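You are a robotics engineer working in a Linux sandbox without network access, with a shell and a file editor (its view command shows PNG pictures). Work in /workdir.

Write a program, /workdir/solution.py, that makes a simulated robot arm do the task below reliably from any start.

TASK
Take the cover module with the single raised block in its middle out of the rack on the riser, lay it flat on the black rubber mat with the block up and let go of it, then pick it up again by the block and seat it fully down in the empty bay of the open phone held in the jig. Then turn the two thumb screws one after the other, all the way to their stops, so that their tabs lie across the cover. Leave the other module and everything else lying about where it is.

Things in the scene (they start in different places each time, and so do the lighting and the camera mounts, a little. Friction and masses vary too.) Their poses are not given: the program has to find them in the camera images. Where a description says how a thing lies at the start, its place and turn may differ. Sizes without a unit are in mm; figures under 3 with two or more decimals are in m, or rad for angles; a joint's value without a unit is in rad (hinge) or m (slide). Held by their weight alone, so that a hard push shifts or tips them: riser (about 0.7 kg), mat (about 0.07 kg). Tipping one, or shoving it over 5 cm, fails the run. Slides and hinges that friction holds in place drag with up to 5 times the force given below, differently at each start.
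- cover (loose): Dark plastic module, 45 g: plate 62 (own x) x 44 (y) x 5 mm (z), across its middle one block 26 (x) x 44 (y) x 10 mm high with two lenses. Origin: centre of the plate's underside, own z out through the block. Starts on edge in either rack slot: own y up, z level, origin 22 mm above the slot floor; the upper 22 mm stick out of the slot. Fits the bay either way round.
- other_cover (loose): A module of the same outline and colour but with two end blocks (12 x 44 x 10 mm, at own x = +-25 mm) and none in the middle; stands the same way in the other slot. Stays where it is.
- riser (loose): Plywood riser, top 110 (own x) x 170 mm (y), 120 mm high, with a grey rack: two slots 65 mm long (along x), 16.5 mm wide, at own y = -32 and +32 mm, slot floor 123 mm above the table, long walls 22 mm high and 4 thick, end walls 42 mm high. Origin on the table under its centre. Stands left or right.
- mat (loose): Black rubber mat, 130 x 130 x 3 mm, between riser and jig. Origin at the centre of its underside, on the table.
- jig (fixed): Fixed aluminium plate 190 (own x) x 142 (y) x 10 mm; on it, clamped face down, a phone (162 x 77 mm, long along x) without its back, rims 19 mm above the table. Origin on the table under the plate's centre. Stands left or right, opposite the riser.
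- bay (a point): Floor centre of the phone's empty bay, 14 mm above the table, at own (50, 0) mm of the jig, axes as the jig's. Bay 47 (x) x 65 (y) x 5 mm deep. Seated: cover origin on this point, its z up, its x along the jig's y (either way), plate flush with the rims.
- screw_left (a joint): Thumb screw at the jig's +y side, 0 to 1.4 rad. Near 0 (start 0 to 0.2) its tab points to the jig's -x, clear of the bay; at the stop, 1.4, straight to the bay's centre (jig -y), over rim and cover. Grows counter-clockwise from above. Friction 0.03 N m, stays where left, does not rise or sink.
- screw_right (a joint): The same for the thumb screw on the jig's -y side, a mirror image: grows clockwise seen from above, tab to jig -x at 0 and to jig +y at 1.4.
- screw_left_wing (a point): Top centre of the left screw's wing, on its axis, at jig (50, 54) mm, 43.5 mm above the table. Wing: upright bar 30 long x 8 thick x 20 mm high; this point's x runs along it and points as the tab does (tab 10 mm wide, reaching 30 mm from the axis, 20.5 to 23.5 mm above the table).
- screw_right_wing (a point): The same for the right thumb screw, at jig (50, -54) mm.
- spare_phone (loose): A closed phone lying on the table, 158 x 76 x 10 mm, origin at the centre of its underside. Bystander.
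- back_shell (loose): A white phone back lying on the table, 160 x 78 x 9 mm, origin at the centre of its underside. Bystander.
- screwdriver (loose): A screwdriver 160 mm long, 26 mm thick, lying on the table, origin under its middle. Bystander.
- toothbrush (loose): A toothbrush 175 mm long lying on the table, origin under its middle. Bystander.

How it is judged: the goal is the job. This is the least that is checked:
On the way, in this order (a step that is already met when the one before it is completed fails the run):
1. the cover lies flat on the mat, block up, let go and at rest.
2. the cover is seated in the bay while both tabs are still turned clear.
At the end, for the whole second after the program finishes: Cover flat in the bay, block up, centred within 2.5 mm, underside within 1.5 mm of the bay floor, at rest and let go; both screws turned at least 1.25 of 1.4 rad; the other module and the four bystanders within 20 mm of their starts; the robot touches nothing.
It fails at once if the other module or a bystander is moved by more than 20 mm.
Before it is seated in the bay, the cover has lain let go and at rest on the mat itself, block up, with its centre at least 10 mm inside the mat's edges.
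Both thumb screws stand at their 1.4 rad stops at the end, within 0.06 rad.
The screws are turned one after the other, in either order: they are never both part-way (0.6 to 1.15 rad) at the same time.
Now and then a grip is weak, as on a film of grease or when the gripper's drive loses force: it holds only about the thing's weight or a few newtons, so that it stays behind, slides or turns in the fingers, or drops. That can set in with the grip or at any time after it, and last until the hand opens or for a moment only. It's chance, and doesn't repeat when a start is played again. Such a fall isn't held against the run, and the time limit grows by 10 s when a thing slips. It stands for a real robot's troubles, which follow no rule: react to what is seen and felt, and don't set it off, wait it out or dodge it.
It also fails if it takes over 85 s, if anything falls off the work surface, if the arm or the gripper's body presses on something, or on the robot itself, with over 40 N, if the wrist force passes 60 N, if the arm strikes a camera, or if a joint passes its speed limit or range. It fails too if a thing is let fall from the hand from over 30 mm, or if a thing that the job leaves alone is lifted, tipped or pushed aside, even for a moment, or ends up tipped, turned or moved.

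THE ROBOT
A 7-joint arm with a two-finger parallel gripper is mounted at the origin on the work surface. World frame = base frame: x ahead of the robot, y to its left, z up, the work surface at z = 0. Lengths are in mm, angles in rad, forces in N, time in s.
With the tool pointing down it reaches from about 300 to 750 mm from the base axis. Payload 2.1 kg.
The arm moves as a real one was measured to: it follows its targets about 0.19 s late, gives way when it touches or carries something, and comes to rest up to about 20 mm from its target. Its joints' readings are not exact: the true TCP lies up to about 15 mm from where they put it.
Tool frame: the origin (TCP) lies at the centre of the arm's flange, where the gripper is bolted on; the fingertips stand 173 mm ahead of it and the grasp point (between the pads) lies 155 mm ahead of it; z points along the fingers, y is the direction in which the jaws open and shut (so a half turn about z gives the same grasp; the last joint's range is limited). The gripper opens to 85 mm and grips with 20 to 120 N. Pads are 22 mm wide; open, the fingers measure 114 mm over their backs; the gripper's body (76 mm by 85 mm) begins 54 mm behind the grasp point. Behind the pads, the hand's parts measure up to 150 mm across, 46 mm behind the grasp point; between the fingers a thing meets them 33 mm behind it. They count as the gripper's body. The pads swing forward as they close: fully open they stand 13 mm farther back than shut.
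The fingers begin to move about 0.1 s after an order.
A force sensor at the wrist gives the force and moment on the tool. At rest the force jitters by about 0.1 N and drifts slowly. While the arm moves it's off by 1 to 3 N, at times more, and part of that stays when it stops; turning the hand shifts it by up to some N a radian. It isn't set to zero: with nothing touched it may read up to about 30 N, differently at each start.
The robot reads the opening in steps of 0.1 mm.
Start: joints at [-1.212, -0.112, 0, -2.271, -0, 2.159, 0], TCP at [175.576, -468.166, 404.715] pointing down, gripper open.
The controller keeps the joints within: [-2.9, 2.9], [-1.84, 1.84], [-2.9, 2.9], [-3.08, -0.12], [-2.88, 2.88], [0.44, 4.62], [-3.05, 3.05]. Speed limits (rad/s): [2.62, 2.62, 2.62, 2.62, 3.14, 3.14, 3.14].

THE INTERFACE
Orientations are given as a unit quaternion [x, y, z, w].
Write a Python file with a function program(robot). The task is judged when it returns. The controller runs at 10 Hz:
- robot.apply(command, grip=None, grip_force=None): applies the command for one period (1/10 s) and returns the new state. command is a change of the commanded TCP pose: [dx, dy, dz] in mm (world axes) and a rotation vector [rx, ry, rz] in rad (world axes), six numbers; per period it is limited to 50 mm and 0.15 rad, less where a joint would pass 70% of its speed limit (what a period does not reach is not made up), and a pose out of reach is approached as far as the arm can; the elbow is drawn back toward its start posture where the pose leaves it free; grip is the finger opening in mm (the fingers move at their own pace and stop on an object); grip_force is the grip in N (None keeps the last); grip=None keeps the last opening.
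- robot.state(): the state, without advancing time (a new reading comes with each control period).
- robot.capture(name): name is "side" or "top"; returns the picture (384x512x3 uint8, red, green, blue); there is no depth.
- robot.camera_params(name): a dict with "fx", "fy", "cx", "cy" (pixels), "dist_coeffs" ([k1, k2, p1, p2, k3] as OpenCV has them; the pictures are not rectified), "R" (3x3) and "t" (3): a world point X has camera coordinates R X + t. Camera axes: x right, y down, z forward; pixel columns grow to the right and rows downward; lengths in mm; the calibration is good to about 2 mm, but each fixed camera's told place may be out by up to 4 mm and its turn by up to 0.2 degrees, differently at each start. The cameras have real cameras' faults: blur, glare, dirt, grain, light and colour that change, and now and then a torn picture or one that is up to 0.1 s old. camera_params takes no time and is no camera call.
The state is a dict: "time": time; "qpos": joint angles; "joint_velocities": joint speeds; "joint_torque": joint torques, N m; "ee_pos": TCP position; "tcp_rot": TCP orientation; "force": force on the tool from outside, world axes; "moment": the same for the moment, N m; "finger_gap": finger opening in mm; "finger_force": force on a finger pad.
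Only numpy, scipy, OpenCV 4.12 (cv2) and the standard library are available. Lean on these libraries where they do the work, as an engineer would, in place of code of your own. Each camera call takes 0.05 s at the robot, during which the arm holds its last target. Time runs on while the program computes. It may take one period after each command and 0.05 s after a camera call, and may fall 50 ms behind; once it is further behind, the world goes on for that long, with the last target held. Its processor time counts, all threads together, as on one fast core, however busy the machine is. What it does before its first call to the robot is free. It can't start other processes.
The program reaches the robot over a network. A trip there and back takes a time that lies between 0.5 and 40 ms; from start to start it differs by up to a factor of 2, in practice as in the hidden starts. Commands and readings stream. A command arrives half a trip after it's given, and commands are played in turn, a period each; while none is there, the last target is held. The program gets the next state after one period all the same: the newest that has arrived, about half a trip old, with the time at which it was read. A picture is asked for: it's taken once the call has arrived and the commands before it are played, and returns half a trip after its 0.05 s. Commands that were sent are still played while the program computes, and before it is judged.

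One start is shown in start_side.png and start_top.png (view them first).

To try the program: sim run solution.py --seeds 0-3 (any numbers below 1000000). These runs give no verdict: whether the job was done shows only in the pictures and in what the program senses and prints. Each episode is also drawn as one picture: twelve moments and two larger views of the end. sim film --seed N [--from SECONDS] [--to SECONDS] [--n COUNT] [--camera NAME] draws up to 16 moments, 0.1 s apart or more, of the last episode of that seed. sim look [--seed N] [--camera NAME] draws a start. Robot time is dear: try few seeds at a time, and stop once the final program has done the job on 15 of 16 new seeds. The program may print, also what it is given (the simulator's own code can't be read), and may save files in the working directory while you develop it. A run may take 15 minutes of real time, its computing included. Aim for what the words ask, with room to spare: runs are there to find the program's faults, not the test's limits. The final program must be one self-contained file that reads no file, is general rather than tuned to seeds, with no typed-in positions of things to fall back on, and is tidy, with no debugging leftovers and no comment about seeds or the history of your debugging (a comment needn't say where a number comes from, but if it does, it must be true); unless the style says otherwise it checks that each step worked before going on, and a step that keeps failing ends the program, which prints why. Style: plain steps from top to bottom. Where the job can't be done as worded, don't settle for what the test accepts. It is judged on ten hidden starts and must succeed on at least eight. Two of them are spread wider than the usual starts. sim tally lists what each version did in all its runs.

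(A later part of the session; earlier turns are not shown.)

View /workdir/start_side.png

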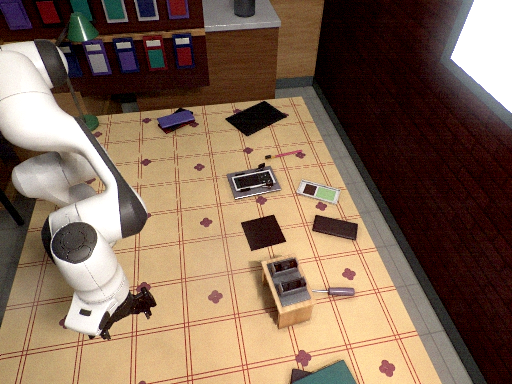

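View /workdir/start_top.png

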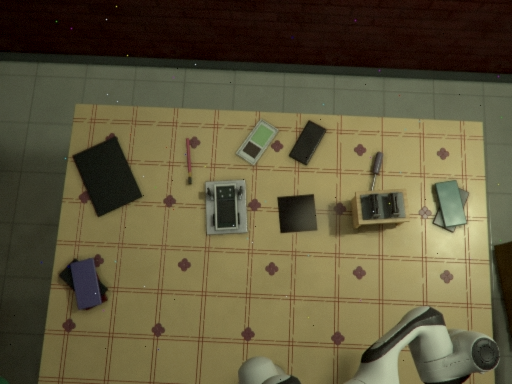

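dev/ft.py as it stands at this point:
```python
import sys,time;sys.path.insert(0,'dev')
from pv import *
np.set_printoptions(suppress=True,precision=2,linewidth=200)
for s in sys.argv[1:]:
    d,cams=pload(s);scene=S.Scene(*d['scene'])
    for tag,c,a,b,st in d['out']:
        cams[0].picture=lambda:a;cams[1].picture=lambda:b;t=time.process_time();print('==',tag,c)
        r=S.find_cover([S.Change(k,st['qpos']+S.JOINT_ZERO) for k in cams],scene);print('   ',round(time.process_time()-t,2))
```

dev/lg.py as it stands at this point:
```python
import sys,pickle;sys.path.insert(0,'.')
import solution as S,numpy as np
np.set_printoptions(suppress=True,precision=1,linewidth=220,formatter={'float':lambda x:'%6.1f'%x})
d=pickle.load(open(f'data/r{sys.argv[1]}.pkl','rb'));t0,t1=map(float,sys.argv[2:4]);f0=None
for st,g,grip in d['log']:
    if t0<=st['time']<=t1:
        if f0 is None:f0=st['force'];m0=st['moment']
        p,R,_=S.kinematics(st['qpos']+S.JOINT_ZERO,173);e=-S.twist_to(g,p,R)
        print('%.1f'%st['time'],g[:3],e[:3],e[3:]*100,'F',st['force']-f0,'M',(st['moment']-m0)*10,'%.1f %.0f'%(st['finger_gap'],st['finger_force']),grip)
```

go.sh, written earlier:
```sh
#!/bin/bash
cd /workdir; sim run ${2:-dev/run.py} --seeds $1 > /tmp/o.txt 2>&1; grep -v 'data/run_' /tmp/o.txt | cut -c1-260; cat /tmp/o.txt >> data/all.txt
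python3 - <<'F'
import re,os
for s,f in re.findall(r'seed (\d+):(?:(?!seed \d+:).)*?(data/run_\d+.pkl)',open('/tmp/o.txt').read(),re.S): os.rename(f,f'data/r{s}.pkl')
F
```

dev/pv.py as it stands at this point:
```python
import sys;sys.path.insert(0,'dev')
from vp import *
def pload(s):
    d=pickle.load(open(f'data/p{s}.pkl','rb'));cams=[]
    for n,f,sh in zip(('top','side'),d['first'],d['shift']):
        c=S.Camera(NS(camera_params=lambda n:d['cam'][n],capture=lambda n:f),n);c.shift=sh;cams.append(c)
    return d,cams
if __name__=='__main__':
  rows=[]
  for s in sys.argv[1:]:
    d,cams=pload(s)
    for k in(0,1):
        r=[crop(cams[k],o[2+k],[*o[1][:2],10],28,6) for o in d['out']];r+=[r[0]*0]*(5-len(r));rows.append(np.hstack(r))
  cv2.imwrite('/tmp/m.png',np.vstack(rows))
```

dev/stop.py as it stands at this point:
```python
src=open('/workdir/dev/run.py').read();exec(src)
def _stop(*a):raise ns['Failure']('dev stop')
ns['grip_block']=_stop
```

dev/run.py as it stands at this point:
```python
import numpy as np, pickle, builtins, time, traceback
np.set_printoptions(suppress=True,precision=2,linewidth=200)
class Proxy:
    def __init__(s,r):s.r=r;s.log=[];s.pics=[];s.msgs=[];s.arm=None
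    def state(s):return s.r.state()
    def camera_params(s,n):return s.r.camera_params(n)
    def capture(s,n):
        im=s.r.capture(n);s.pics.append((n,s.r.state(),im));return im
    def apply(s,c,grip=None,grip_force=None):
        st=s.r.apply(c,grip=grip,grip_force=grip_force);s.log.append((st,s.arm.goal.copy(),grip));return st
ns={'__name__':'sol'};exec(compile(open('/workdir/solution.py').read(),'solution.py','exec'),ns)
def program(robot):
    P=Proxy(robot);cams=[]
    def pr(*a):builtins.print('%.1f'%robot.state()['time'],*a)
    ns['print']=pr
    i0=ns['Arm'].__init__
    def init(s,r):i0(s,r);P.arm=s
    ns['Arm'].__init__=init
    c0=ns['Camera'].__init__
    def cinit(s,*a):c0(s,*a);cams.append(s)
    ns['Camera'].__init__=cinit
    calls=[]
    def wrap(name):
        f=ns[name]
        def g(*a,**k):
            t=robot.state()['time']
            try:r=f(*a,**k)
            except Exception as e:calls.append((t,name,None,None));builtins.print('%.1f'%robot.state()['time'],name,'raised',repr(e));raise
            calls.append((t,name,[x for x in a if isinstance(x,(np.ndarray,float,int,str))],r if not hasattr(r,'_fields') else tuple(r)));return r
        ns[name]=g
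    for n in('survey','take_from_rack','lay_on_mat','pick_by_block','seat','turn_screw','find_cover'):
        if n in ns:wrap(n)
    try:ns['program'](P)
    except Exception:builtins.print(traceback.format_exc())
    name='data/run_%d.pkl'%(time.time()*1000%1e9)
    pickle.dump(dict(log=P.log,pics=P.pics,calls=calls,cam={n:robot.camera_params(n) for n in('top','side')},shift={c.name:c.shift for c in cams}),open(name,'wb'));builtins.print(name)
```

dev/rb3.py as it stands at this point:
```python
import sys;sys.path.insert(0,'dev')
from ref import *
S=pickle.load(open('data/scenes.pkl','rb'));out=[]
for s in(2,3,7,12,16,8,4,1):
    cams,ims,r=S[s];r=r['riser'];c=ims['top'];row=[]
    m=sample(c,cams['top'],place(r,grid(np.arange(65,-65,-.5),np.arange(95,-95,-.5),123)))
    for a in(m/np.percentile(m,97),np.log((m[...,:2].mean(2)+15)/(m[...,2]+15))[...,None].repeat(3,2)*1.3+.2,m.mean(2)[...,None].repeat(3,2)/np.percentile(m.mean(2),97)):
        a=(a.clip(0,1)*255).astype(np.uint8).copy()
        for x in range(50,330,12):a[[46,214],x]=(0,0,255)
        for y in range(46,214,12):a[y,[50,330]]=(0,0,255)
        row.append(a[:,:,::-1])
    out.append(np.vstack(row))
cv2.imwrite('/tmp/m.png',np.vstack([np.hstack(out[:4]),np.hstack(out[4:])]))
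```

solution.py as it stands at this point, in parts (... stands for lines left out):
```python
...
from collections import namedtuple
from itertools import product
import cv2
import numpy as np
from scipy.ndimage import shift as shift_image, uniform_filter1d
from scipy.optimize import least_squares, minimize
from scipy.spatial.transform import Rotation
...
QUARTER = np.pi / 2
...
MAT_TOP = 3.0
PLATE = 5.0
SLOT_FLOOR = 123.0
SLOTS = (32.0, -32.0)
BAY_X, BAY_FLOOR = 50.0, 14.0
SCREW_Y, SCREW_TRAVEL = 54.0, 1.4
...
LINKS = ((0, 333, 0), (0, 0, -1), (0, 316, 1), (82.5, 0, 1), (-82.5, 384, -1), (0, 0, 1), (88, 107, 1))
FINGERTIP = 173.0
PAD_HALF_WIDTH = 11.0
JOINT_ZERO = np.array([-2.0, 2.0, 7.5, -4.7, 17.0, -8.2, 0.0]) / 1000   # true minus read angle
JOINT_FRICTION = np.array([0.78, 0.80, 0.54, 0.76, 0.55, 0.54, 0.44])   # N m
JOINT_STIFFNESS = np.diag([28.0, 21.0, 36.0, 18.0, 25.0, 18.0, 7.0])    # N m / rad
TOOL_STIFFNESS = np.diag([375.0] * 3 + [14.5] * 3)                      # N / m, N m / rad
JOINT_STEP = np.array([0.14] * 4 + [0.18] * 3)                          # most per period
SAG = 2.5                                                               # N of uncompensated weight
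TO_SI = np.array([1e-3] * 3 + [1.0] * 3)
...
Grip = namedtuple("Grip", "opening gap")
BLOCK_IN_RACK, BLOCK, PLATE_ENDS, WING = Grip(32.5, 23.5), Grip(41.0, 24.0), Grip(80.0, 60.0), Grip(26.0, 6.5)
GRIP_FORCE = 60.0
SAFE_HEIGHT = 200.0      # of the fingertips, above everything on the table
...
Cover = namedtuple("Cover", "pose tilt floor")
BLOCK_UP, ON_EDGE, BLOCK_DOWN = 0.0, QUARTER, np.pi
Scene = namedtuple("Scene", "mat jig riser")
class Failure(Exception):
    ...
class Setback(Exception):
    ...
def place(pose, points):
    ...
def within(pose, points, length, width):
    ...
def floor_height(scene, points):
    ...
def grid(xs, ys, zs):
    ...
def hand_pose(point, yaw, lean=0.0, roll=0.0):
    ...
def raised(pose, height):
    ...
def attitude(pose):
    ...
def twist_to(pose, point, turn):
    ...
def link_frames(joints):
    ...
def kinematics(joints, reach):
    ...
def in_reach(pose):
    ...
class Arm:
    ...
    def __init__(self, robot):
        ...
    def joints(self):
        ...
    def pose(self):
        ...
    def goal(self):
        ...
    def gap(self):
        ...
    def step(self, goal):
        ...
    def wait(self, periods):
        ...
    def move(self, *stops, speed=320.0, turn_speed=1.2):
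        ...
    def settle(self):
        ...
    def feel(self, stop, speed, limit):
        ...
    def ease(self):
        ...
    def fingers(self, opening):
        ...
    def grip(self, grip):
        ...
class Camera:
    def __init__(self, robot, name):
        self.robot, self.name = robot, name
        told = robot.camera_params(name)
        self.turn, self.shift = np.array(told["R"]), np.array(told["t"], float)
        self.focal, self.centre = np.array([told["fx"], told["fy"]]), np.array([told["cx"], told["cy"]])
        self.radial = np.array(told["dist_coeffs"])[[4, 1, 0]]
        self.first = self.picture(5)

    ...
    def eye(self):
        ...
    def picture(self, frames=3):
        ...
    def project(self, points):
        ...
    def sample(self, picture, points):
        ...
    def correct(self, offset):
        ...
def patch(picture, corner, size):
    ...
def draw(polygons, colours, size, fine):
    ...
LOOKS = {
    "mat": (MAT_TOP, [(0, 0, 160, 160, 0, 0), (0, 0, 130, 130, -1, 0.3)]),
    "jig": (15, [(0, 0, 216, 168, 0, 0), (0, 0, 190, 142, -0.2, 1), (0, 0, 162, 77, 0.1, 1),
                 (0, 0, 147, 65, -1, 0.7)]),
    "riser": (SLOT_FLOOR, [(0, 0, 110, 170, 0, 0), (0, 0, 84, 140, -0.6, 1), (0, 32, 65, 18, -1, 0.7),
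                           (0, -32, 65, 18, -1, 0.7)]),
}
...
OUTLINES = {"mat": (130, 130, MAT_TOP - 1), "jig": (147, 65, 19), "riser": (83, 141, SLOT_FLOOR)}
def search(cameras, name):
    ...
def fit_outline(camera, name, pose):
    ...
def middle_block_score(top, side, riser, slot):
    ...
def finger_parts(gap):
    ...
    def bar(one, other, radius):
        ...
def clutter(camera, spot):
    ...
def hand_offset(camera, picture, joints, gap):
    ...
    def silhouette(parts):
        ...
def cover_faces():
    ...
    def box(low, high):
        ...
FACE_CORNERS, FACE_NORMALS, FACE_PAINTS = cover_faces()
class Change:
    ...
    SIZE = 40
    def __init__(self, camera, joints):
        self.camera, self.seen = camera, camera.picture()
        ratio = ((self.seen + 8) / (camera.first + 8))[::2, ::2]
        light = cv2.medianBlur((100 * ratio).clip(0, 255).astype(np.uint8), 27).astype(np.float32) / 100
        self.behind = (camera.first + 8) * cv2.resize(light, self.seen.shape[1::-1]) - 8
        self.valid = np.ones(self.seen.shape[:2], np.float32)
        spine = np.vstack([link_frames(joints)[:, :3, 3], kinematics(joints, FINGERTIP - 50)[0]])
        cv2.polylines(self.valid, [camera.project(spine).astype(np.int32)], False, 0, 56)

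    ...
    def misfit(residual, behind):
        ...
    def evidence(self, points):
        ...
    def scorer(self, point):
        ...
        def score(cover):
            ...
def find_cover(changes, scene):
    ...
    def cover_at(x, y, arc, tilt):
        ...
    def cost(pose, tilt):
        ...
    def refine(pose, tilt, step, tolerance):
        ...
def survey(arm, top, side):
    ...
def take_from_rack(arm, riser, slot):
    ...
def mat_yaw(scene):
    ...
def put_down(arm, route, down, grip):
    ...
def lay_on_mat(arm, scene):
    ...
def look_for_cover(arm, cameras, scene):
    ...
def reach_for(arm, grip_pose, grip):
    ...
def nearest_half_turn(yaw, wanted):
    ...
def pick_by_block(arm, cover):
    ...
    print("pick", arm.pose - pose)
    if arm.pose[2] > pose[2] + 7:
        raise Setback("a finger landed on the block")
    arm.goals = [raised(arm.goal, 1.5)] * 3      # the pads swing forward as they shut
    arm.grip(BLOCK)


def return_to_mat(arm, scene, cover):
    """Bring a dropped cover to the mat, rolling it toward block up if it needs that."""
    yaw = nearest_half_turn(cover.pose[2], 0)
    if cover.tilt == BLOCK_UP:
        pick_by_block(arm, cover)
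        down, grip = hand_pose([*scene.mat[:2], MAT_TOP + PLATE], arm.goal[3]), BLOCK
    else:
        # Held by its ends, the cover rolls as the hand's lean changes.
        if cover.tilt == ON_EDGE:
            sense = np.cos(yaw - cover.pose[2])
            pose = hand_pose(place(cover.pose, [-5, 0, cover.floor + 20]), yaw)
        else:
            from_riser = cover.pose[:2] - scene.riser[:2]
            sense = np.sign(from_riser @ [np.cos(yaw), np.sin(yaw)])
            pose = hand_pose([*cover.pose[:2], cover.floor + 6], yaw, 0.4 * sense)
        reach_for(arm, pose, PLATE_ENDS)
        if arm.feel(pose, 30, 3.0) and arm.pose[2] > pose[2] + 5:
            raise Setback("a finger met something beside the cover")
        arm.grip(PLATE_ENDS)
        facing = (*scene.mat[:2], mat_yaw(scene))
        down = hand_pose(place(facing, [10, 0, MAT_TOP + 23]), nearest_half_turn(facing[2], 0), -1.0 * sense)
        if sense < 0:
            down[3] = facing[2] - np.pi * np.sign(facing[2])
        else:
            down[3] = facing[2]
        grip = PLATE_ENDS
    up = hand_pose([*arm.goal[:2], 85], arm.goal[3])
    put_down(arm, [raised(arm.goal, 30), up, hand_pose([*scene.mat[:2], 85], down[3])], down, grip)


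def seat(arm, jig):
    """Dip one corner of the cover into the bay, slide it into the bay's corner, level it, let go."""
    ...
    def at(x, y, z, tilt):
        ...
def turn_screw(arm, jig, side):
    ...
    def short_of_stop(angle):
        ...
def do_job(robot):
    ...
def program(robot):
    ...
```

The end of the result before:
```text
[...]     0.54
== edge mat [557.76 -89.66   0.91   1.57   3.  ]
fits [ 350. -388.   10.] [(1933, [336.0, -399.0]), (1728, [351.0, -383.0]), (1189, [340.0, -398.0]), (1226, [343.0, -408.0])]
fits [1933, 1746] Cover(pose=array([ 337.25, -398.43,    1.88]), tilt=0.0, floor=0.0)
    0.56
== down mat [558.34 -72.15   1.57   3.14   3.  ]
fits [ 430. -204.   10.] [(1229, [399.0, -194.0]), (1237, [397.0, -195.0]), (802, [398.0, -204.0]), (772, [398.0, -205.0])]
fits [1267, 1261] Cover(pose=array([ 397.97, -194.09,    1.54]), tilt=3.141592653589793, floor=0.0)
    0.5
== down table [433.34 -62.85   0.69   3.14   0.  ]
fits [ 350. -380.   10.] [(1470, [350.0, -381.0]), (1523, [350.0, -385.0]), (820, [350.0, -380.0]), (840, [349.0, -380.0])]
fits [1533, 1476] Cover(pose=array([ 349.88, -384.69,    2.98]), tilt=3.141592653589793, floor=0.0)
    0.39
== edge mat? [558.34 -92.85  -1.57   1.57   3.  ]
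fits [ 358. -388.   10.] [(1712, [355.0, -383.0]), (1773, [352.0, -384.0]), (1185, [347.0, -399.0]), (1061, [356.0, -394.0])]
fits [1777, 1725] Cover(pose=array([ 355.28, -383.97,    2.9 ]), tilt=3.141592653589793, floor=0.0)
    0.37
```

```bash
cd /workdir; python3 - <<'E'
s=open('solution.py').read()
s=s.replace('''        self.first = self.picture(5)
''','''        self.first, self.first_joints = self.picture(5), robot.state()["qpos"]
''')
s=s.replace('''        spine = np.vstack([link_frames(joints)[:, :3, 3], kinematics(joints, FINGERTIP - 50)[0]])
        cv2.polylines(self.valid, [camera.project(spine).astype(np.int32)], False, 0, 56)
''','''        for posture in (joints, camera.first_joints):      # blank out the arm, now and then
            spine = np.vstack([link_frames(posture)[:, :3, 3], kinematics(posture, FINGERTIP - 50)[0]])
            for part in np.stack([spine[:-1], spine[1:]], axis=1):
                width = 170 * camera.focal[0] / np.linalg.norm(part[1] - camera.eye)
                cv2.polylines(self.valid, [camera.project(part).astype(np.int32)], False, 0, int(width))
''')
a=s.index('def return_to_mat');b=s.index('def seat')
s=s[:a]+'''def return_to_mat(arm, scene, cover):
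    """Bring a dropped cover to the mat. Unless its block is up, hold its ends and roll it over."""
    if cover.tilt == BLOCK_UP:
        grip = BLOCK
        pick_by_block(arm, cover)
        down = hand_pose([*scene.mat[:2], MAT_TOP + PLATE], arm.goal[3])
    else:
        grip, yaw = PLATE_ENDS, nearest_half_turn(cover.pose[2], 0)
        if cover.tilt == ON_EDGE:
            sense, resting_height = np.cos(yaw - cover.pose[2]), 13
            pose = hand_pose(place(cover.pose, [-5, 0, cover.floor + 20]), yaw)
        else:
            free_side = cover.pose[:2] - scene.riser[:2] + [120, 0]
            sense, resting_height = np.sign(free_side @ [np.cos(yaw), np.sin(yaw)]), 26
            pose = hand_pose([*cover.pose[:2], cover.floor + 6], yaw, 0.4 * sense)
        reach_for(arm, pose, grip)
        if arm.feel(pose, 30, 3.0) and arm.pose[2] > pose[2] + 5:
            raise Setback("a finger met something beside the cover")
        arm.grip(grip)
        facing = mat_yaw(scene)
        down = hand_pose(place((*scene.mat[:2], facing), [14, 0, MAT_TOP + resting_height]),
                         facing if sense > 0 else facing - np.pi * np.sign(facing), -sense)
    up = hand_pose([*arm.goal[:2], 85], arm.goal[3])
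    put_down(arm, [raised(arm.goal, 30), up, hand_pose([*scene.mat[:2], 85], down[3])], down, grip)


'''+s[b:]
open('solution.py','w').write(s)
for f in('dev/pv.py','dev/vp.py'):
    t=open(f).read().replace("capture=lambda n:f)","capture=lambda n:f,state=lambda:{'qpos':np.array([-1.212,-.11,0,-2.271,0,2.159,0])})");open(f,'w').write(t)
t=open('dev/run.py').read().replace("'find_cover'","'find_cover','return_to_mat'").replace("r if not hasattr(r,'_fields') else tuple(r)","r if not hasattr(r,'_fields') else tuple(r)");open('dev/run.py','w').write(t)
E
OMP_NUM_THREADS=1 python3 dev/ft.py 21 20; dev/go.sh 3; dev/go.sh 20;  dev/go.sh 5
```

```text
== edge table [457.86 -17.01  -1.57   1.57   0.  ]
fits [454. -12.  10.] [(-206, [463.0, -11.0]), (-66, [458.0, -11.0]), (469, [457.0, -15.0]), (586, [459.0, -17.0])]
fits [602, 477] Cover(pose=array([459.16, -17.37,  -1.54]), tilt=1.5707963267948966, floor=0.0)
    0.66
== edge mat [602.78  26.94  -1.52   1.57   3.  ]
fits [606.  36.  13.] [(-37, [609.0, 35.0]), (-15, [598.0, 23.0]), (79, [600.0, 31.0]), (228, [602.0, 29.0])]
fits [247, 83] Cover(pose=array([602.39,  28.98,  -1.51]), tilt=1.5707963267948966, floor=3.0)
    0.73
== down mat [582.86 -13.61  -1.57   3.14   3.  ]
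fits [586.  -8.  13.] [(912, [588.0, -10.0]), (1044, [585.0, -11.0]), (479, [581.0, -13.0]), (463, [588.0, -12.0])]
fits [1051, 930] Cover(pose=array([584.06, -11.49,   1.6 ]), tilt=3.141592653589793, floor=3.0)
    0.46
== down table [457.86 -22.91   0.47   3.14   0.  ]
fits [454. -24.  10.] [(1295, [456.0, -26.0]), (1464, [456.0, -26.0]), (723, [456.0, -31.0]), (685, [453.0, -39.0])]
fits [1480, 1331] Cover(pose=array([456.81, -26.3 ,   0.5 ]), tilt=3.141592653589793, floor=0.0)
    0.53
== edge mat? [582.86   7.09   1.57   1.57   3.  ]
fits [586. -24.  13.] [(706, [584.0, -25.0]), (372, [582.0, -25.0]), (216, [585.0, -20.0]), (223, [584.0, -29.0])]
fits [708, 376] Cover(pose=array([583.75, -25.02,   1.57]), tilt=0.0, floor=3.0)
    0.51
== edge table [433.34 -68.75   1.57   1.57   0.  ]
fits [ 350. -384.   10.] [(1691, [349.0, -385.0]), (1719, [351.0, -385.0]), (1194, [329.0, -405.0]), (1213, [345.0, -408.0])]
fits [1745, 1694] Cover(pose=array([ 350.85, -384.62,   -0.05]), tilt=3.141592653589793, floor=0.0)
    0.42
== edge mat [557.76 -89.66   0.91   1.57   3.  ]
fits [ 350. -388.   10.] [(1933, [336.0, -399.0]), (1728, [351.0, -383.0]), (1189, [340.0, -398.0]), (1226, [343.0, -408.0])]
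fits [1933, 1746] Cover(pose=array([ 337.25, -398.43,    1.88]), tilt=0.0, floor=0.0)
    0.77
== down mat [558.34 -72.15   1.57   3.14   3.  ]
fits [ 430. -204.   10.] [(1227, [399.0, -194.0]), (1226, [399.0, -194.0]), (802, [398.0, -204.0]), (772, [398.0, -205.0])]
fits [1258, 1251] Cover(pose=array([ 398.9 , -193.5 ,    1.56]), tilt=0.0, floor=0.0)
    0.76
== down table [433.34 -62.85   0.69   3.14   0.  ]
fits [ 350. -380.   10.] [(1470, [350.0, -381.0]), (1523, [350.0, -385.0]), (820, [350.0, -380.0]), (840, [349.0, -380.0])]
fits [1533, 1476] Cover(pose=array([ 349.88, -384.69,    2.98]), tilt=3.141592653589793, floor=0.0)
    0.5
== edge mat? [558.34 -92.85  -1.57   1.57   3.  ]
fits [ 358. -388.   10.] [(1712, [355.0, -383.0]), (1773, [352.0, -384.0]), (1185, [347.0, -399.0]), (1061, [356.0, -394.0])]
fits [1777, 1725] Cover(pose=array([ 355.28, -383.97,    2.9 ]), tilt=3.141592653589793, floor=0.0)
    0.6
seed 3: ran (46.89 s, 1.85 s of it while the program computed)
  peaks (forces smoothed over 0.04 s; joint_speed as a share of its limit): {'wrist_N': 12.42, 'joint_speed': 0.56}
  printed:
    5.7 hand [-1.63 -3.99] 0.18273604 [-1.73 -2.61] 0.16148977
    5.7 Scene(mat=array([557.67, -22.94,  -0.03]), jig=array([535.56, 234.2 ,  -0.2 ]), riser=array([ 507.71, -286.28,    0.05])) [np.float32(-0.8860179), np.float32(1.061324)]
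    10.0 at [ 0.31  0.28  1.59  0.   -0.   -0.  ]
    11.0 Trying again: the grip went weak in the rack.
    14.4 at [-0.25 -0.12  1.06 -0.    0.   -0.  ]
    15.4 Trying again: the grip went weak in the rack.
    18.8 at [-0.48 -0.53  1.12 -0.    0.   -0.  ]
    24.7 put [-0.23  0.55  0.92 -0.    0.    0.  ] 59.02368128299713
    27.6 fits [562. -16.  13.] [(456, [557.0, -22.0]), (161, [565.0, -21.0]), (167, [565.0, -18.0]), (161, [560.0, -19.0])]
    27.7 fits [458, 167] Cover(pose=array([556.89, -21.96,   1.8 ]), tilt=0.0, floor=3.0)
    31.3 pick [ 0.63 -0.69  0.   -0.    0.    0.  ]
    34.7 dip [-4.3  3.6  5.9  0.1  8.9  6.8] 7.238615761161782
    36.4 corner [ 6.6 -1.4  3.8  0.3  8.8  7.5]
    37.5 level [ 6.3 -1.   3.2 -0.1  0.7  0.6]
    38.2 press [ 6.3 -0.7  3.3 -0.2  0.1 -0.2]
    38.7 free [ 6.4 -0.2  0.3 -0.1 -0.5  0.2]
    40.5 Trying again: a finger landed on the wing.
    41.9 Trying again: a finger landed on the wing.
    43.6 Trying again: a finger landed on the wing.
    45.1 Trying again: a finger landed on the wing.
    45.5 turn_screw raised Failure('a screw does not turn to its stop')
    45.5 Stopped: a screw does not turn to its stop.
seed 3 drawn, picture: /workdir/pics/film_37_3.png
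1 run
seed 20: ran (70.28 s, 3.26 s of it while the program computed)
  peaks (forces smoothed over 0.04 s; joint_speed as a share of its limit): {'wrist_N': 4.5, 'joint_speed': 0.72}
  printed:
    5.2 hand [-0.89 -3.62] 0.19658104 [ 0.21 -0.76] 0.17890175
    5.2 Scene(mat=array([558.32, -92.85,  -0.07]), jig=array([524.49, 164.64,   0.29]), riser=array([ 509.52, -384.83,    0.02])) [np.float32(-0.5766401), np.float32(0.70158124)]
    9.2 at [ 0.8  -1.87  0.17  0.   -0.    0.  ]
    15.2 put [-0.28  0.59  3.14 -0.   -0.    0.  ] 59.12455201148987
    18.2 fits [ 362. -384.   10.] [(1634, [355.0, -383.0]), (1700, [356.0, -383.0]), (899, [360.0, -374.0]), (1019, [354.0, -394.0])]
    18.3 fits [1706, 1636] Cover(pose=array([ 358.31, -382.91,    2.92]), tilt=3.141592653589793, floor=0.0)
    24.6 return_to_mat raised Setback('a bad grip: the fingers shut to 0.0 mm with 0 N')
    24.6 Trying again: a bad grip: the fingers shut to 0.0 mm with 0 N.
    27.2 fits [ 482. -192.   10.] [(1543, [490.0, -193.0]), (1568, [491.0, -192.0]), (957, [486.0, -193.0]), (952, [486.0, -202.0])]
    27.3 fits [1572, 1543] Cover(pose=array([ 490.13, -190.94,    1.79]), tilt=3.141592653589793, floor=0.0)
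    31.5 return_to_mat raised Setback('a bad grip: the fingers shut to 0.0 mm with 0 N')
    31.5 Trying again: a bad grip: the fingers shut to 0.0 mm with 0 N.
    34.2 fits [ 354. -388.   10.] [(1980, [343.0, -401.0]), (1774, [354.0, -387.0]), (1213, [350.0, -399.0]), (1070, [351.0, -398.0])]
    34.2 fits [1990, 1784] Cover(pose=array([ 342.59, -400.47,    1.91]), tilt=0.0, floor=0.0)
    38.3 pick [-0.32  0.48 -2.69 -0.   -0.    0.  ]
    38.8 pick_by_block raised Setback('a bad grip: the fingers shut to 0.0 mm with 0 N')
    38.8 return_to_mat raised Setback('a bad grip: the fingers shut to 0.0 mm with 0 N')
    38.8 Trying again: a bad grip: the fingers shut to 0.0 mm with 0 N.
    41.4 fits [ 362. -400.   10.] [(1943, [349.0, -405.0]), (1965, [349.0, -406.0]), (1189, [348.0, -399.0]), (1221, [345.0, -408.0])]
    41.5 fits [1967, 1953] Cover(pose=array([ 349.24, -405.75,    1.39]), tilt=3.141592653589793, floor=0.0)
    46.9 return_to_mat raised Setback('a bad grip: the fingers shut to 0.0 mm with 0 N')
    46.9 Trying again: a bad grip: the fingers shut to 0.0 mm with 0 N.
    49.5 fits [ 458. -184.   10.] [(1590, [480.0, -183.0]), (1633, [477.0, -187.0]), (948, [476.0, -202.0]), (920, [474.0, -203.0])]
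    49.6 fits [1636, 1590] Cover(pose=array([ 476.14, -188.13,    2.74]), tilt=3.141592653589793, floor=0.0)
    54.2 return_to_mat raised Setback('a bad grip: the fingers shut to 0.0 mm with 0 N')
    54.2 Trying again: a bad grip: the fingers shut to 0.0 mm with 0 N.
    56.9 fits [ 354. -392.   10.] [(2096, [340.0, -399.0]), (2145, [336.0, -402.0]), (1225, [348.0, -399.0]), (1282, [340.0, -408.0])]
    57.0 fits [2167, 2107] Cover(pose=array([ 338.17, -405.18,    1.76]), tilt=3.141592653589793, floor=0.0)
    61.0 return_to_mat raised Setback('a bad grip: the fingers shut to 0.0 mm with 0 N')
    61.0 Trying again: a bad grip: the fingers shut to 0.0 mm with 0 N.
    63.5 fits [ 474. -192.   10.] [(1364, [477.0, -192.0]), (1411, [479.0, -192.0]), (886, [480.0, -204.0]), (854, [481.0, -196.0])]
    63.6 fits [1413, 1368] Cover(pose=array([ 477.73, -192.35,    1.6 ]), tilt=3.141592653589793, floor=0.0)
    68.3 return_to_mat raised Setback('a bad grip: the fingers shut to 0.0 mm with 0 N')
    68.3 Trying again: a bad grip: the fingers shut to 0.0 mm with 0 N.
    68.8 Stopped: the cover does not go into the bay.
seed 20 drawn, picture: /workdir/pics/film_38_20.png
1 run
seed 5: ran (39.88 s, 1.54 s of it while the program computed)
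  peaks (forces smoothed over 0.04 s; joint_speed as a share of its limit): {'wrist_N': 11.43, 'joint_speed': 0.68}
  printed:
    5.4 hand [-2.76  0.98] 0.19407451 [-0.74 -0.07] 0.15427767
    5.4 Scene(mat=array([588.4 , -30.93,   0.18]), jig=array([ 579.73, -308.1 ,   -0.29]), riser=array([642.32, 206.53,   0.17])) [np.float32(-1.1198775), np.float32(1.1350738)]
    9.3 at [ 0.01 -0.43  0.98 -0.   -0.   -0.  ]
    15.5 put [ 0.28 -0.08  3.44 -0.   -0.    0.  ] 59.11645648651756
    18.4 fits [590. -28.  13.] [(640, [588.0, -30.0]), (327, [590.0, -33.0]), (229, [591.0, -25.0]), (223, [592.0, -27.0])]
    18.5 fits [649, 329] Cover(pose=array([588.69, -30.12,   1.25]), tilt=0.0, floor=3.0)
    22.0 pick [ 0.55  0.14  0.3   0.    0.   -0.  ]
    25.9 dip [-3.6  4.1  6.6 -0.1  8.9  7. ] 63.21340844630811
    27.7 corner [ 4.  -2.7  5.7  0.2  9.7  7.7]
    28.8 level [ 3.5 -2.4  1.9  0.1  1.5  1.1]
    29.5 press [ 3.4 -2.2  1.4 -0.   0.   0.1]
    30.0 free [ 4.4 -2.1  0.5 -0.  -0.6 -0.1]
    32.5 Trying again: a finger landed on the wing.
    34.0 Trying again: a finger landed on the wing.
    36.0 Trying again: a finger landed on the wing.
    38.0 Trying again: a finger landed on the wing.
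    38.4 turn_screw raised Failure('a screw does not turn to its stop')
    38.4 Stopped: a screw does not turn to its stop.
seed 5 drawn, picture: /workdir/pics/film_39_5.png
1 run
```

```bash
cd /workdir; python3 dev/lg.py 5 30 32.6; echo; python3 dev/lg.py 3 10 11;echo; python3 dev/lg.py 3 14.4 15.4; echo;python3 dev/lg.py 3 31.3 35 | awk 'NR%2'; cat > dev/ev.py <<'E'
import sys;sys.path.insert(0,'dev')
from pv import *
d,cams=pload(20);rows=[]
for tag,c,a,b,st in d['out'][1:3]:
    cams[0].picture=lambda:a;cams[1].picture=lambda:b
    for k in cams:
        C=S.Change(k,st['qpos']+S.JOINT_ZERO);m=(C.misfit(C.seen-C.behind,C.behind)*60*(.4+.6*C.valid)+40*(1-C.valid))[...,None].repeat(3,2)
        rows.append(np.hstack([k.first,C.seen,C.behind,m]))
cv2.imwrite('/tmp/m.png',np.vstack(rows).clip(0,255).astype(np.uint8)[...,::-1])
E
python3 dev/ev.py
```

View /tmp/m.png

```text
30.1 [ 631.1 -325.9   23.8] [   0.0   -0.0   -4.2] [  -0.2   -0.6   -0.0] F [   0.0    0.0    0.0] M [   0.0    0.0    0.0] 32.5 4 26.0
30.2 [ 631.1 -325.9   32.3] [   0.6   -0.3  -11.6] [  -0.3   -0.6    0.0] F [   3.2   -0.8   -7.7] M [  -2.7   -9.2   -0.4] 26.0 1 26.0
30.3 [ 631.9 -322.3   40.6] [  -0.3   -3.9  -18.4] [  -0.3   -0.4   -1.7] F [   3.3   -1.0   -8.1] M [  -2.8   -8.8   -0.5] 26.0 1 26.0
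30.4 [ 633.6 -314.9   48.9] [  -1.5  -10.6  -22.3] [  -0.6   -0.2   -4.6] F [   1.7   -1.4   -8.4] M [  -5.6   -7.8   -0.4] 26.0 1 26.0
30.5 [ 636.0 -304.0   57.0] [  -1.6  -18.2  -22.8] [  -0.6   -0.3   -8.0] F [   2.5   -2.5   -8.0] M [  -5.8   -7.9   -0.2] 26.0 1 26.0
30.6 [ 638.4 -293.0   58.8] [  -0.4  -22.2  -15.2] [  -0.5   -0.6   -9.8] F [   3.5   -1.6   -5.9] M [  -5.4   -7.6    0.0] 26.0 1 26.0
30.7 [ 640.8 -282.0   56.4] [   1.3  -24.1   -4.7] [  -0.5   -1.2  -10.6] F [   3.7   -1.3   -6.1] M [  -5.7   -7.9    0.4] 26.0 1 26.0
30.8 [ 642.5 -274.6   54.1] [   1.6  -20.0    1.0] [  -0.5   -1.1   -9.2] F [   3.5   -2.0   -6.5] M [  -5.5   -7.9    0.8] 26.0 1 26.0
30.9 [ 643.3 -271.0   52.0] [   1.5  -12.1    2.0] [  -0.3   -0.6   -6.6] F [   2.7   -2.0   -6.8] M [  -4.9   -8.0    1.2] 26.0 1 26.0
31.0 [ 643.3 -271.0   50.0] [   2.1   -3.7    0.7] [  -0.2   -0.4   -3.5] F [   2.5   -1.8   -7.4] M [  -4.7   -8.2    1.4] 26.0 1 26.0
31.1 [ 643.3 -271.0   50.0] [   2.7   -1.6   -0.1] [  -0.2   -0.6   -2.4] F [   3.1   -2.0   -6.5] M [  -5.1   -8.4    1.4] 26.0 0 26.0
31.2 [ 643.3 -271.0   50.0] [   2.5   -1.7   -0.3] [  -0.2   -0.5   -1.8] F [   2.9   -2.5   -6.3] M [  -5.4   -8.1    1.4] 26.0 0 26.0
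31.3 [ 643.3 -271.0   50.0] [   2.4   -1.7   -0.3] [  -0.2   -0.5   -1.1] F [   3.1   -2.5   -5.5] M [  -5.5   -8.5    1.5] 26.0 1 26.0
31.4 [ 643.3 -271.0   50.0] [   2.4   -1.7   -0.3] [  -0.2   -0.5   -0.8] F [   3.1   -2.3   -5.6] M [  -5.5   -8.6    1.5] 26.0 1 26.0
31.5 [ 643.3 -271.0   50.0] [   2.3   -1.7   -0.3] [  -0.2   -0.5   -0.6] F [   3.2   -2.3   -5.8] M [  -5.5   -8.7    1.5] 26.0 1 26.0
31.6 [ 643.3 -271.0   50.0] [   2.3   -1.6   -0.3] [  -0.2   -0.5   -0.3] F [   2.9   -2.5   -5.8] M [  -5.6   -8.7    1.5] 26.0 1 26.0
31.7 [ 643.3 -271.0   50.0] [   2.3   -1.6   -0.3] [  -0.2   -0.5   -0.1] F [   3.2   -2.6   -5.8] M [  -5.7   -8.9    1.6] 26.0 1 26.0
31.8 [ 643.3 -271.0   50.0] [   2.3   -1.6   -0.3] [  -0.2   -0.5   -0.1] F [   3.1   -2.5   -5.9] M [  -5.7   -9.0    1.6] 26.0 1 26.0
31.9 [ 643.3 -271.0   50.0] [   2.2   -1.6   -0.3] [  -0.2   -0.5   -0.1] F [   3.3   -2.7   -5.7] M [  -6.0   -9.1    1.6] 26.0 1 26.0
32.0 [ 643.3 -271.0   50.0] [   1.9   -1.3   -0.3] [  -0.2   -0.4   -0.1] F [   3.5   -2.7   -5.6] M [  -6.1   -9.0    1.6] 26.0 1 26.0
32.1 [ 643.3 -271.0   50.0] [   1.1   -0.6   -0.3] [  -0.1   -0.3   -0.0] F [   2.9   -2.7   -5.9] M [  -6.1   -8.8    1.6] 26.0 1 26.0
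32.2 [ 643.3 -271.0   50.0] [   0.7   -0.2   -0.3] [  -0.1   -0.2   -0.0] F [   3.2   -2.5   -6.0] M [  -6.1   -8.9    1.6] 26.0 1 26.0
32.3 [ 643.3 -271.0   45.6] [   0.6   -0.1    4.1] [  -0.1   -0.2   -0.0] F [   3.3   -2.5   -5.7] M [  -5.9   -8.9    1.6] 26.0 1 26.0
32.4 [ 643.3 -271.0   41.2] [   0.6   -0.1    8.4] [  -0.1   -0.2   -0.0] F [   3.0   -2.1   -3.5] M [  -4.1   -8.1    1.7] 26.0 2 26.0
32.5 [ 643.3 -271.0   36.8] [   0.6   -0.1   12.7] [  -0.2   -0.2    0.0] F [   2.3   -1.7   -1.1] M [  -3.5   -6.3    1.6] 26.0 3 26.0
32.6 [ 643.8 -271.1   49.5] [   0.0    0.0   -0.1] [  -0.2   -0.1    0.0] F [   1.7   -1.8    0.5] M [  -3.9   -4.3    1.5] 26.0 4 40.0

10.1 [ 509.7 -324.1  152.5] [   0.3    0.1    0.9] [  -0.1   -0.0   -0.0] F [   0.0    0.0    0.0] M [   0.0    0.0    0.0] 32.5 0 0.0
10.2 [ 509.7 -324.1  152.5] [   0.0   -0.2    0.9] [  -0.0   -0.1   -0.1] F [  -0.3   -0.1    0.3] M [  -0.5   -0.0    0.0] 23.4 59 0.0
10.3 [ 509.7 -324.1  152.5] [  -0.3   -0.4    0.9] [   0.0   -0.1   -0.1] F [  -0.2   -0.6   -0.2] M [  -0.7    0.1    0.1] 23.4 59 0.0
10.4 [ 509.7 -324.1  153.5] [  -0.4   -0.1   -0.0] [  -0.0    0.0    0.0] F [  -0.2   -0.5   -0.1] M [  -0.9    0.2    0.2] 23.4 59 0.0
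10.5 [ 509.7 -324.1  155.5] [  -0.4    0.4   -1.9] [  -0.0    0.2    0.1] F [  -0.8   -0.3   -0.3] M [  -0.9    0.1    0.2] 25.5 13 0.0
10.6 [ 509.7 -324.1  152.5] [  -0.1    0.8    1.6] [   0.1    0.1    0.2] F [  -0.2   -0.3   -0.3] M [  -0.8   -0.1   -0.1] 25.5 12 0.0
10.7 [ 509.7 -324.1  152.5] [  -0.1    0.5    1.4] [   0.0   -0.0    0.2] F [  -0.1   -0.1   -0.2] M [  -0.5   -0.1   -0.0] 25.5 12 0.0
10.8 [ 509.7 -324.1  152.5] [  -0.1   -0.0    1.0] [  -0.0   -0.1    0.1] F [  -0.3    0.1   -0.3] M [   0.2   -0.0   -0.0] 25.5 12 0.0
10.9 [ 509.7 -324.1  152.5] [  -0.2   -0.0    1.1] [  -0.0   -0.0   -0.0] F [  -0.1   -0.2   -0.6] M [  -0.6   -0.0    0.0] 25.5 12 0.0
11.0 [ 509.7 -324.1  152.5] [  -0.2    0.3    1.2] [  -0.0    0.0    0.1] F [   0.0   -0.1   -0.3] M [  -0.5   -0.1    0.0] 25.5 12 0.0

14.5 [ 509.7 -324.1  152.5] [   0.6   -0.2    0.2] [  -0.2    0.0   -0.2] F [   0.0    0.0    0.0] M [   0.0    0.0    0.0] 32.5 0 0.0
14.6 [ 509.7 -324.1  152.5] [   0.3   -0.3    0.0] [  -0.2    0.0   -0.2] F [  -1.2    0.1    0.3] M [   0.8    1.7    1.3] 23.6 59 0.0
14.7 [ 509.7 -324.1  152.5] [   0.3   -0.3    0.1] [  -0.1   -0.0   -0.2] F [  -0.7    0.1   -0.5] M [   0.0    0.6    0.4] 23.6 59 0.0
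14.8 [ 509.7 -324.1  153.5] [   0.3   -0.2   -0.8] [  -0.1   -0.0   -0.2] F [  -1.1   -0.1   -0.6] M [  -1.0    1.4    1.1] 23.6 59 0.0
14.9 [ 509.7 -324.1  155.5] [   0.3    0.1   -2.7] [  -0.0    0.0   -0.2] F [  -0.5   -0.2   -0.1] M [  -0.2    0.0   -0.0] 25.9 2 0.0
15.0 [ 509.7 -324.1  152.5] [   0.3    0.3    0.8] [   0.0    0.0   -0.1] F [  -0.6   -0.4    0.0] M [  -0.3    0.7    0.6] 25.9 2 0.0
15.1 [ 509.7 -324.1  152.5] [  -0.0   -0.1    0.4] [  -0.1    0.1   -0.0] F [  -0.2   -0.7    0.1] M [  -0.0   -0.2   -0.2] 25.9 2 0.0
15.2 [ 509.7 -324.1  152.5] [  -0.2   -0.1    0.3] [  -0.1    0.1    0.0] F [  -0.2   -0.2    0.1] M [   0.2    0.2    0.2] 25.9 2 0.0
15.3 [ 509.7 -324.1  152.5] [  -0.2   -0.1    0.3] [  -0.1    0.1    0.0] F [  -0.2   -0.3    0.1] M [  -0.0    0.0    0.1] 25.9 2 0.0
15.4 [ 509.7 -324.1  152.5] [  -0.1   -0.0    0.4] [  -0.1    0.1    0.0] F [  -0.1   -0.0   -0.2] M [  -0.3    0.2    0.2] 25.9 2 0.0

31.3 [ 556.9  -22.0    3.0] [   0.6   -0.7    4.0] [   0.1   -0.3   -0.1] F [   0.0    0.0    0.0] M [   0.0    0.0    0.0] 41.0 4 41.0
31.5 [ 557.5  -22.6    8.5] [   0.3   -0.2    0.1] [   0.2   -0.2   -0.0] F [   4.6    0.7   -7.3] M [   0.7  -13.3   -0.3] 27.8 0 0.0
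31.7 [ 557.5  -22.6    8.5] [   0.6   -0.5    1.4] [  -0.2   -0.1    0.0] F [   3.2    0.1   -8.6] M [   1.2  -10.8   -0.3] 24.0 63 0.0
31.9 [ 557.5  -22.6   25.0] [   0.4   -0.8  -15.0] [  -0.5   -0.0    0.2] F [   3.4    0.5  -10.0] M [   1.2  -10.9   -0.3] 25.9 5 0.0
32.1 [ 558.9   -7.6   47.5] [  -0.9  -13.6  -26.5] [  -1.0    0.5   -5.9] F [   3.6   -1.3   -8.6] M [   0.6  -10.8   -0.3] 25.9 5 0.0
32.3 [ 562.3   27.6   65.0] [  -1.6  -30.4  -19.6] [  -1.1    0.5  -14.3] F [   4.5   -0.7   -8.2] M [   0.4  -10.9   -0.3] 25.9 5 0.0
32.5 [ 567.1   77.9   66.5] [  -4.1  -44.5   -1.5] [  -1.9    0.2  -20.9] F [   2.7   -2.0   -8.7] M [   0.2  -10.5   -0.3] 25.9 5 0.0
32.7 [ 571.9  128.2   68.0] [  -6.4  -46.8    1.5] [  -2.1   -0.1  -22.1] F [   4.6    1.0   -7.2] M [   0.2  -10.7   -0.4] 25.9 5 0.0
32.9 [ 576.6  178.5   69.5] [  -8.4  -45.7    0.8] [  -2.3   -0.5  -22.2] F [   1.9   -0.9   -8.7] M [   0.4  -10.7   -0.5] 25.9 5 0.0
33.1 [ 580.0  213.7   60.1] [  -7.8  -31.6   10.8] [  -1.7   -0.7  -16.3] F [   1.5    0.4   -8.2] M [   0.8  -11.0   -0.6] 25.9 5 0.0
33.3 [ 581.4  228.8   46.5] [  -4.5  -12.8   16.2] [  -0.7   -1.1   -8.1] F [   2.7   -0.3   -6.8] M [   1.1  -11.4   -0.7] 25.9 5 0.0
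33.5 [ 581.4  228.8   36.0] [  -2.8   -1.6    9.7] [  -0.1    0.0   -2.3] F [   1.9    0.6   -7.0] M [   0.5  -11.3   -0.7] 25.9 5 0.0
33.7 [ 581.4  228.8   36.0] [  -1.5   -0.8   -0.4] [   0.1    0.7   -0.9] F [   2.8    1.1   -9.1] M [   0.0  -11.4   -0.7] 25.9 5 0.0
33.9 [ 581.4  228.8   34.4] [   0.3    0.7    1.8] [  -0.1    0.1   -0.1] F [   2.6    0.9   -9.0] M [   0.3  -11.4   -0.7] 25.9 5 0.0
34.1 [ 581.4  228.8   31.2] [   0.8   -0.1    3.3] [  -0.3   -0.2    0.2] F [   3.1    0.4   -8.3] M [   0.2  -11.3   -0.7] 25.9 5 0.0
34.3 [ 581.4  228.8   28.1] [   0.1   -1.0    2.6] [  -0.2   -0.0    0.1] F [   3.0    0.3   -8.9] M [   0.1  -11.3   -0.7] 25.9 5 0.0
34.5 [ 581.4  228.8   24.9] [  -0.3   -0.3    2.8] [  -0.2   -0.0    0.2] F [   2.6    0.9   -8.4] M [   0.2  -11.3   -0.7] 25.9 5 0.0
34.7 [ 581.4  228.8   21.7] [  -0.3   -0.3    3.2] [  -0.2   -0.0    0.1] F [   2.2    0.2   -5.2] M [   0.3   -9.2   -0.5] 25.9 7 0.0
34.9 [ 581.3  228.3   23.9] [   0.4    0.1    0.9] [  -0.1   -0.1    0.1] F [   2.4    0.4   -5.8] M [   0.1   -9.9   -0.5] 25.9 5 0.0
```

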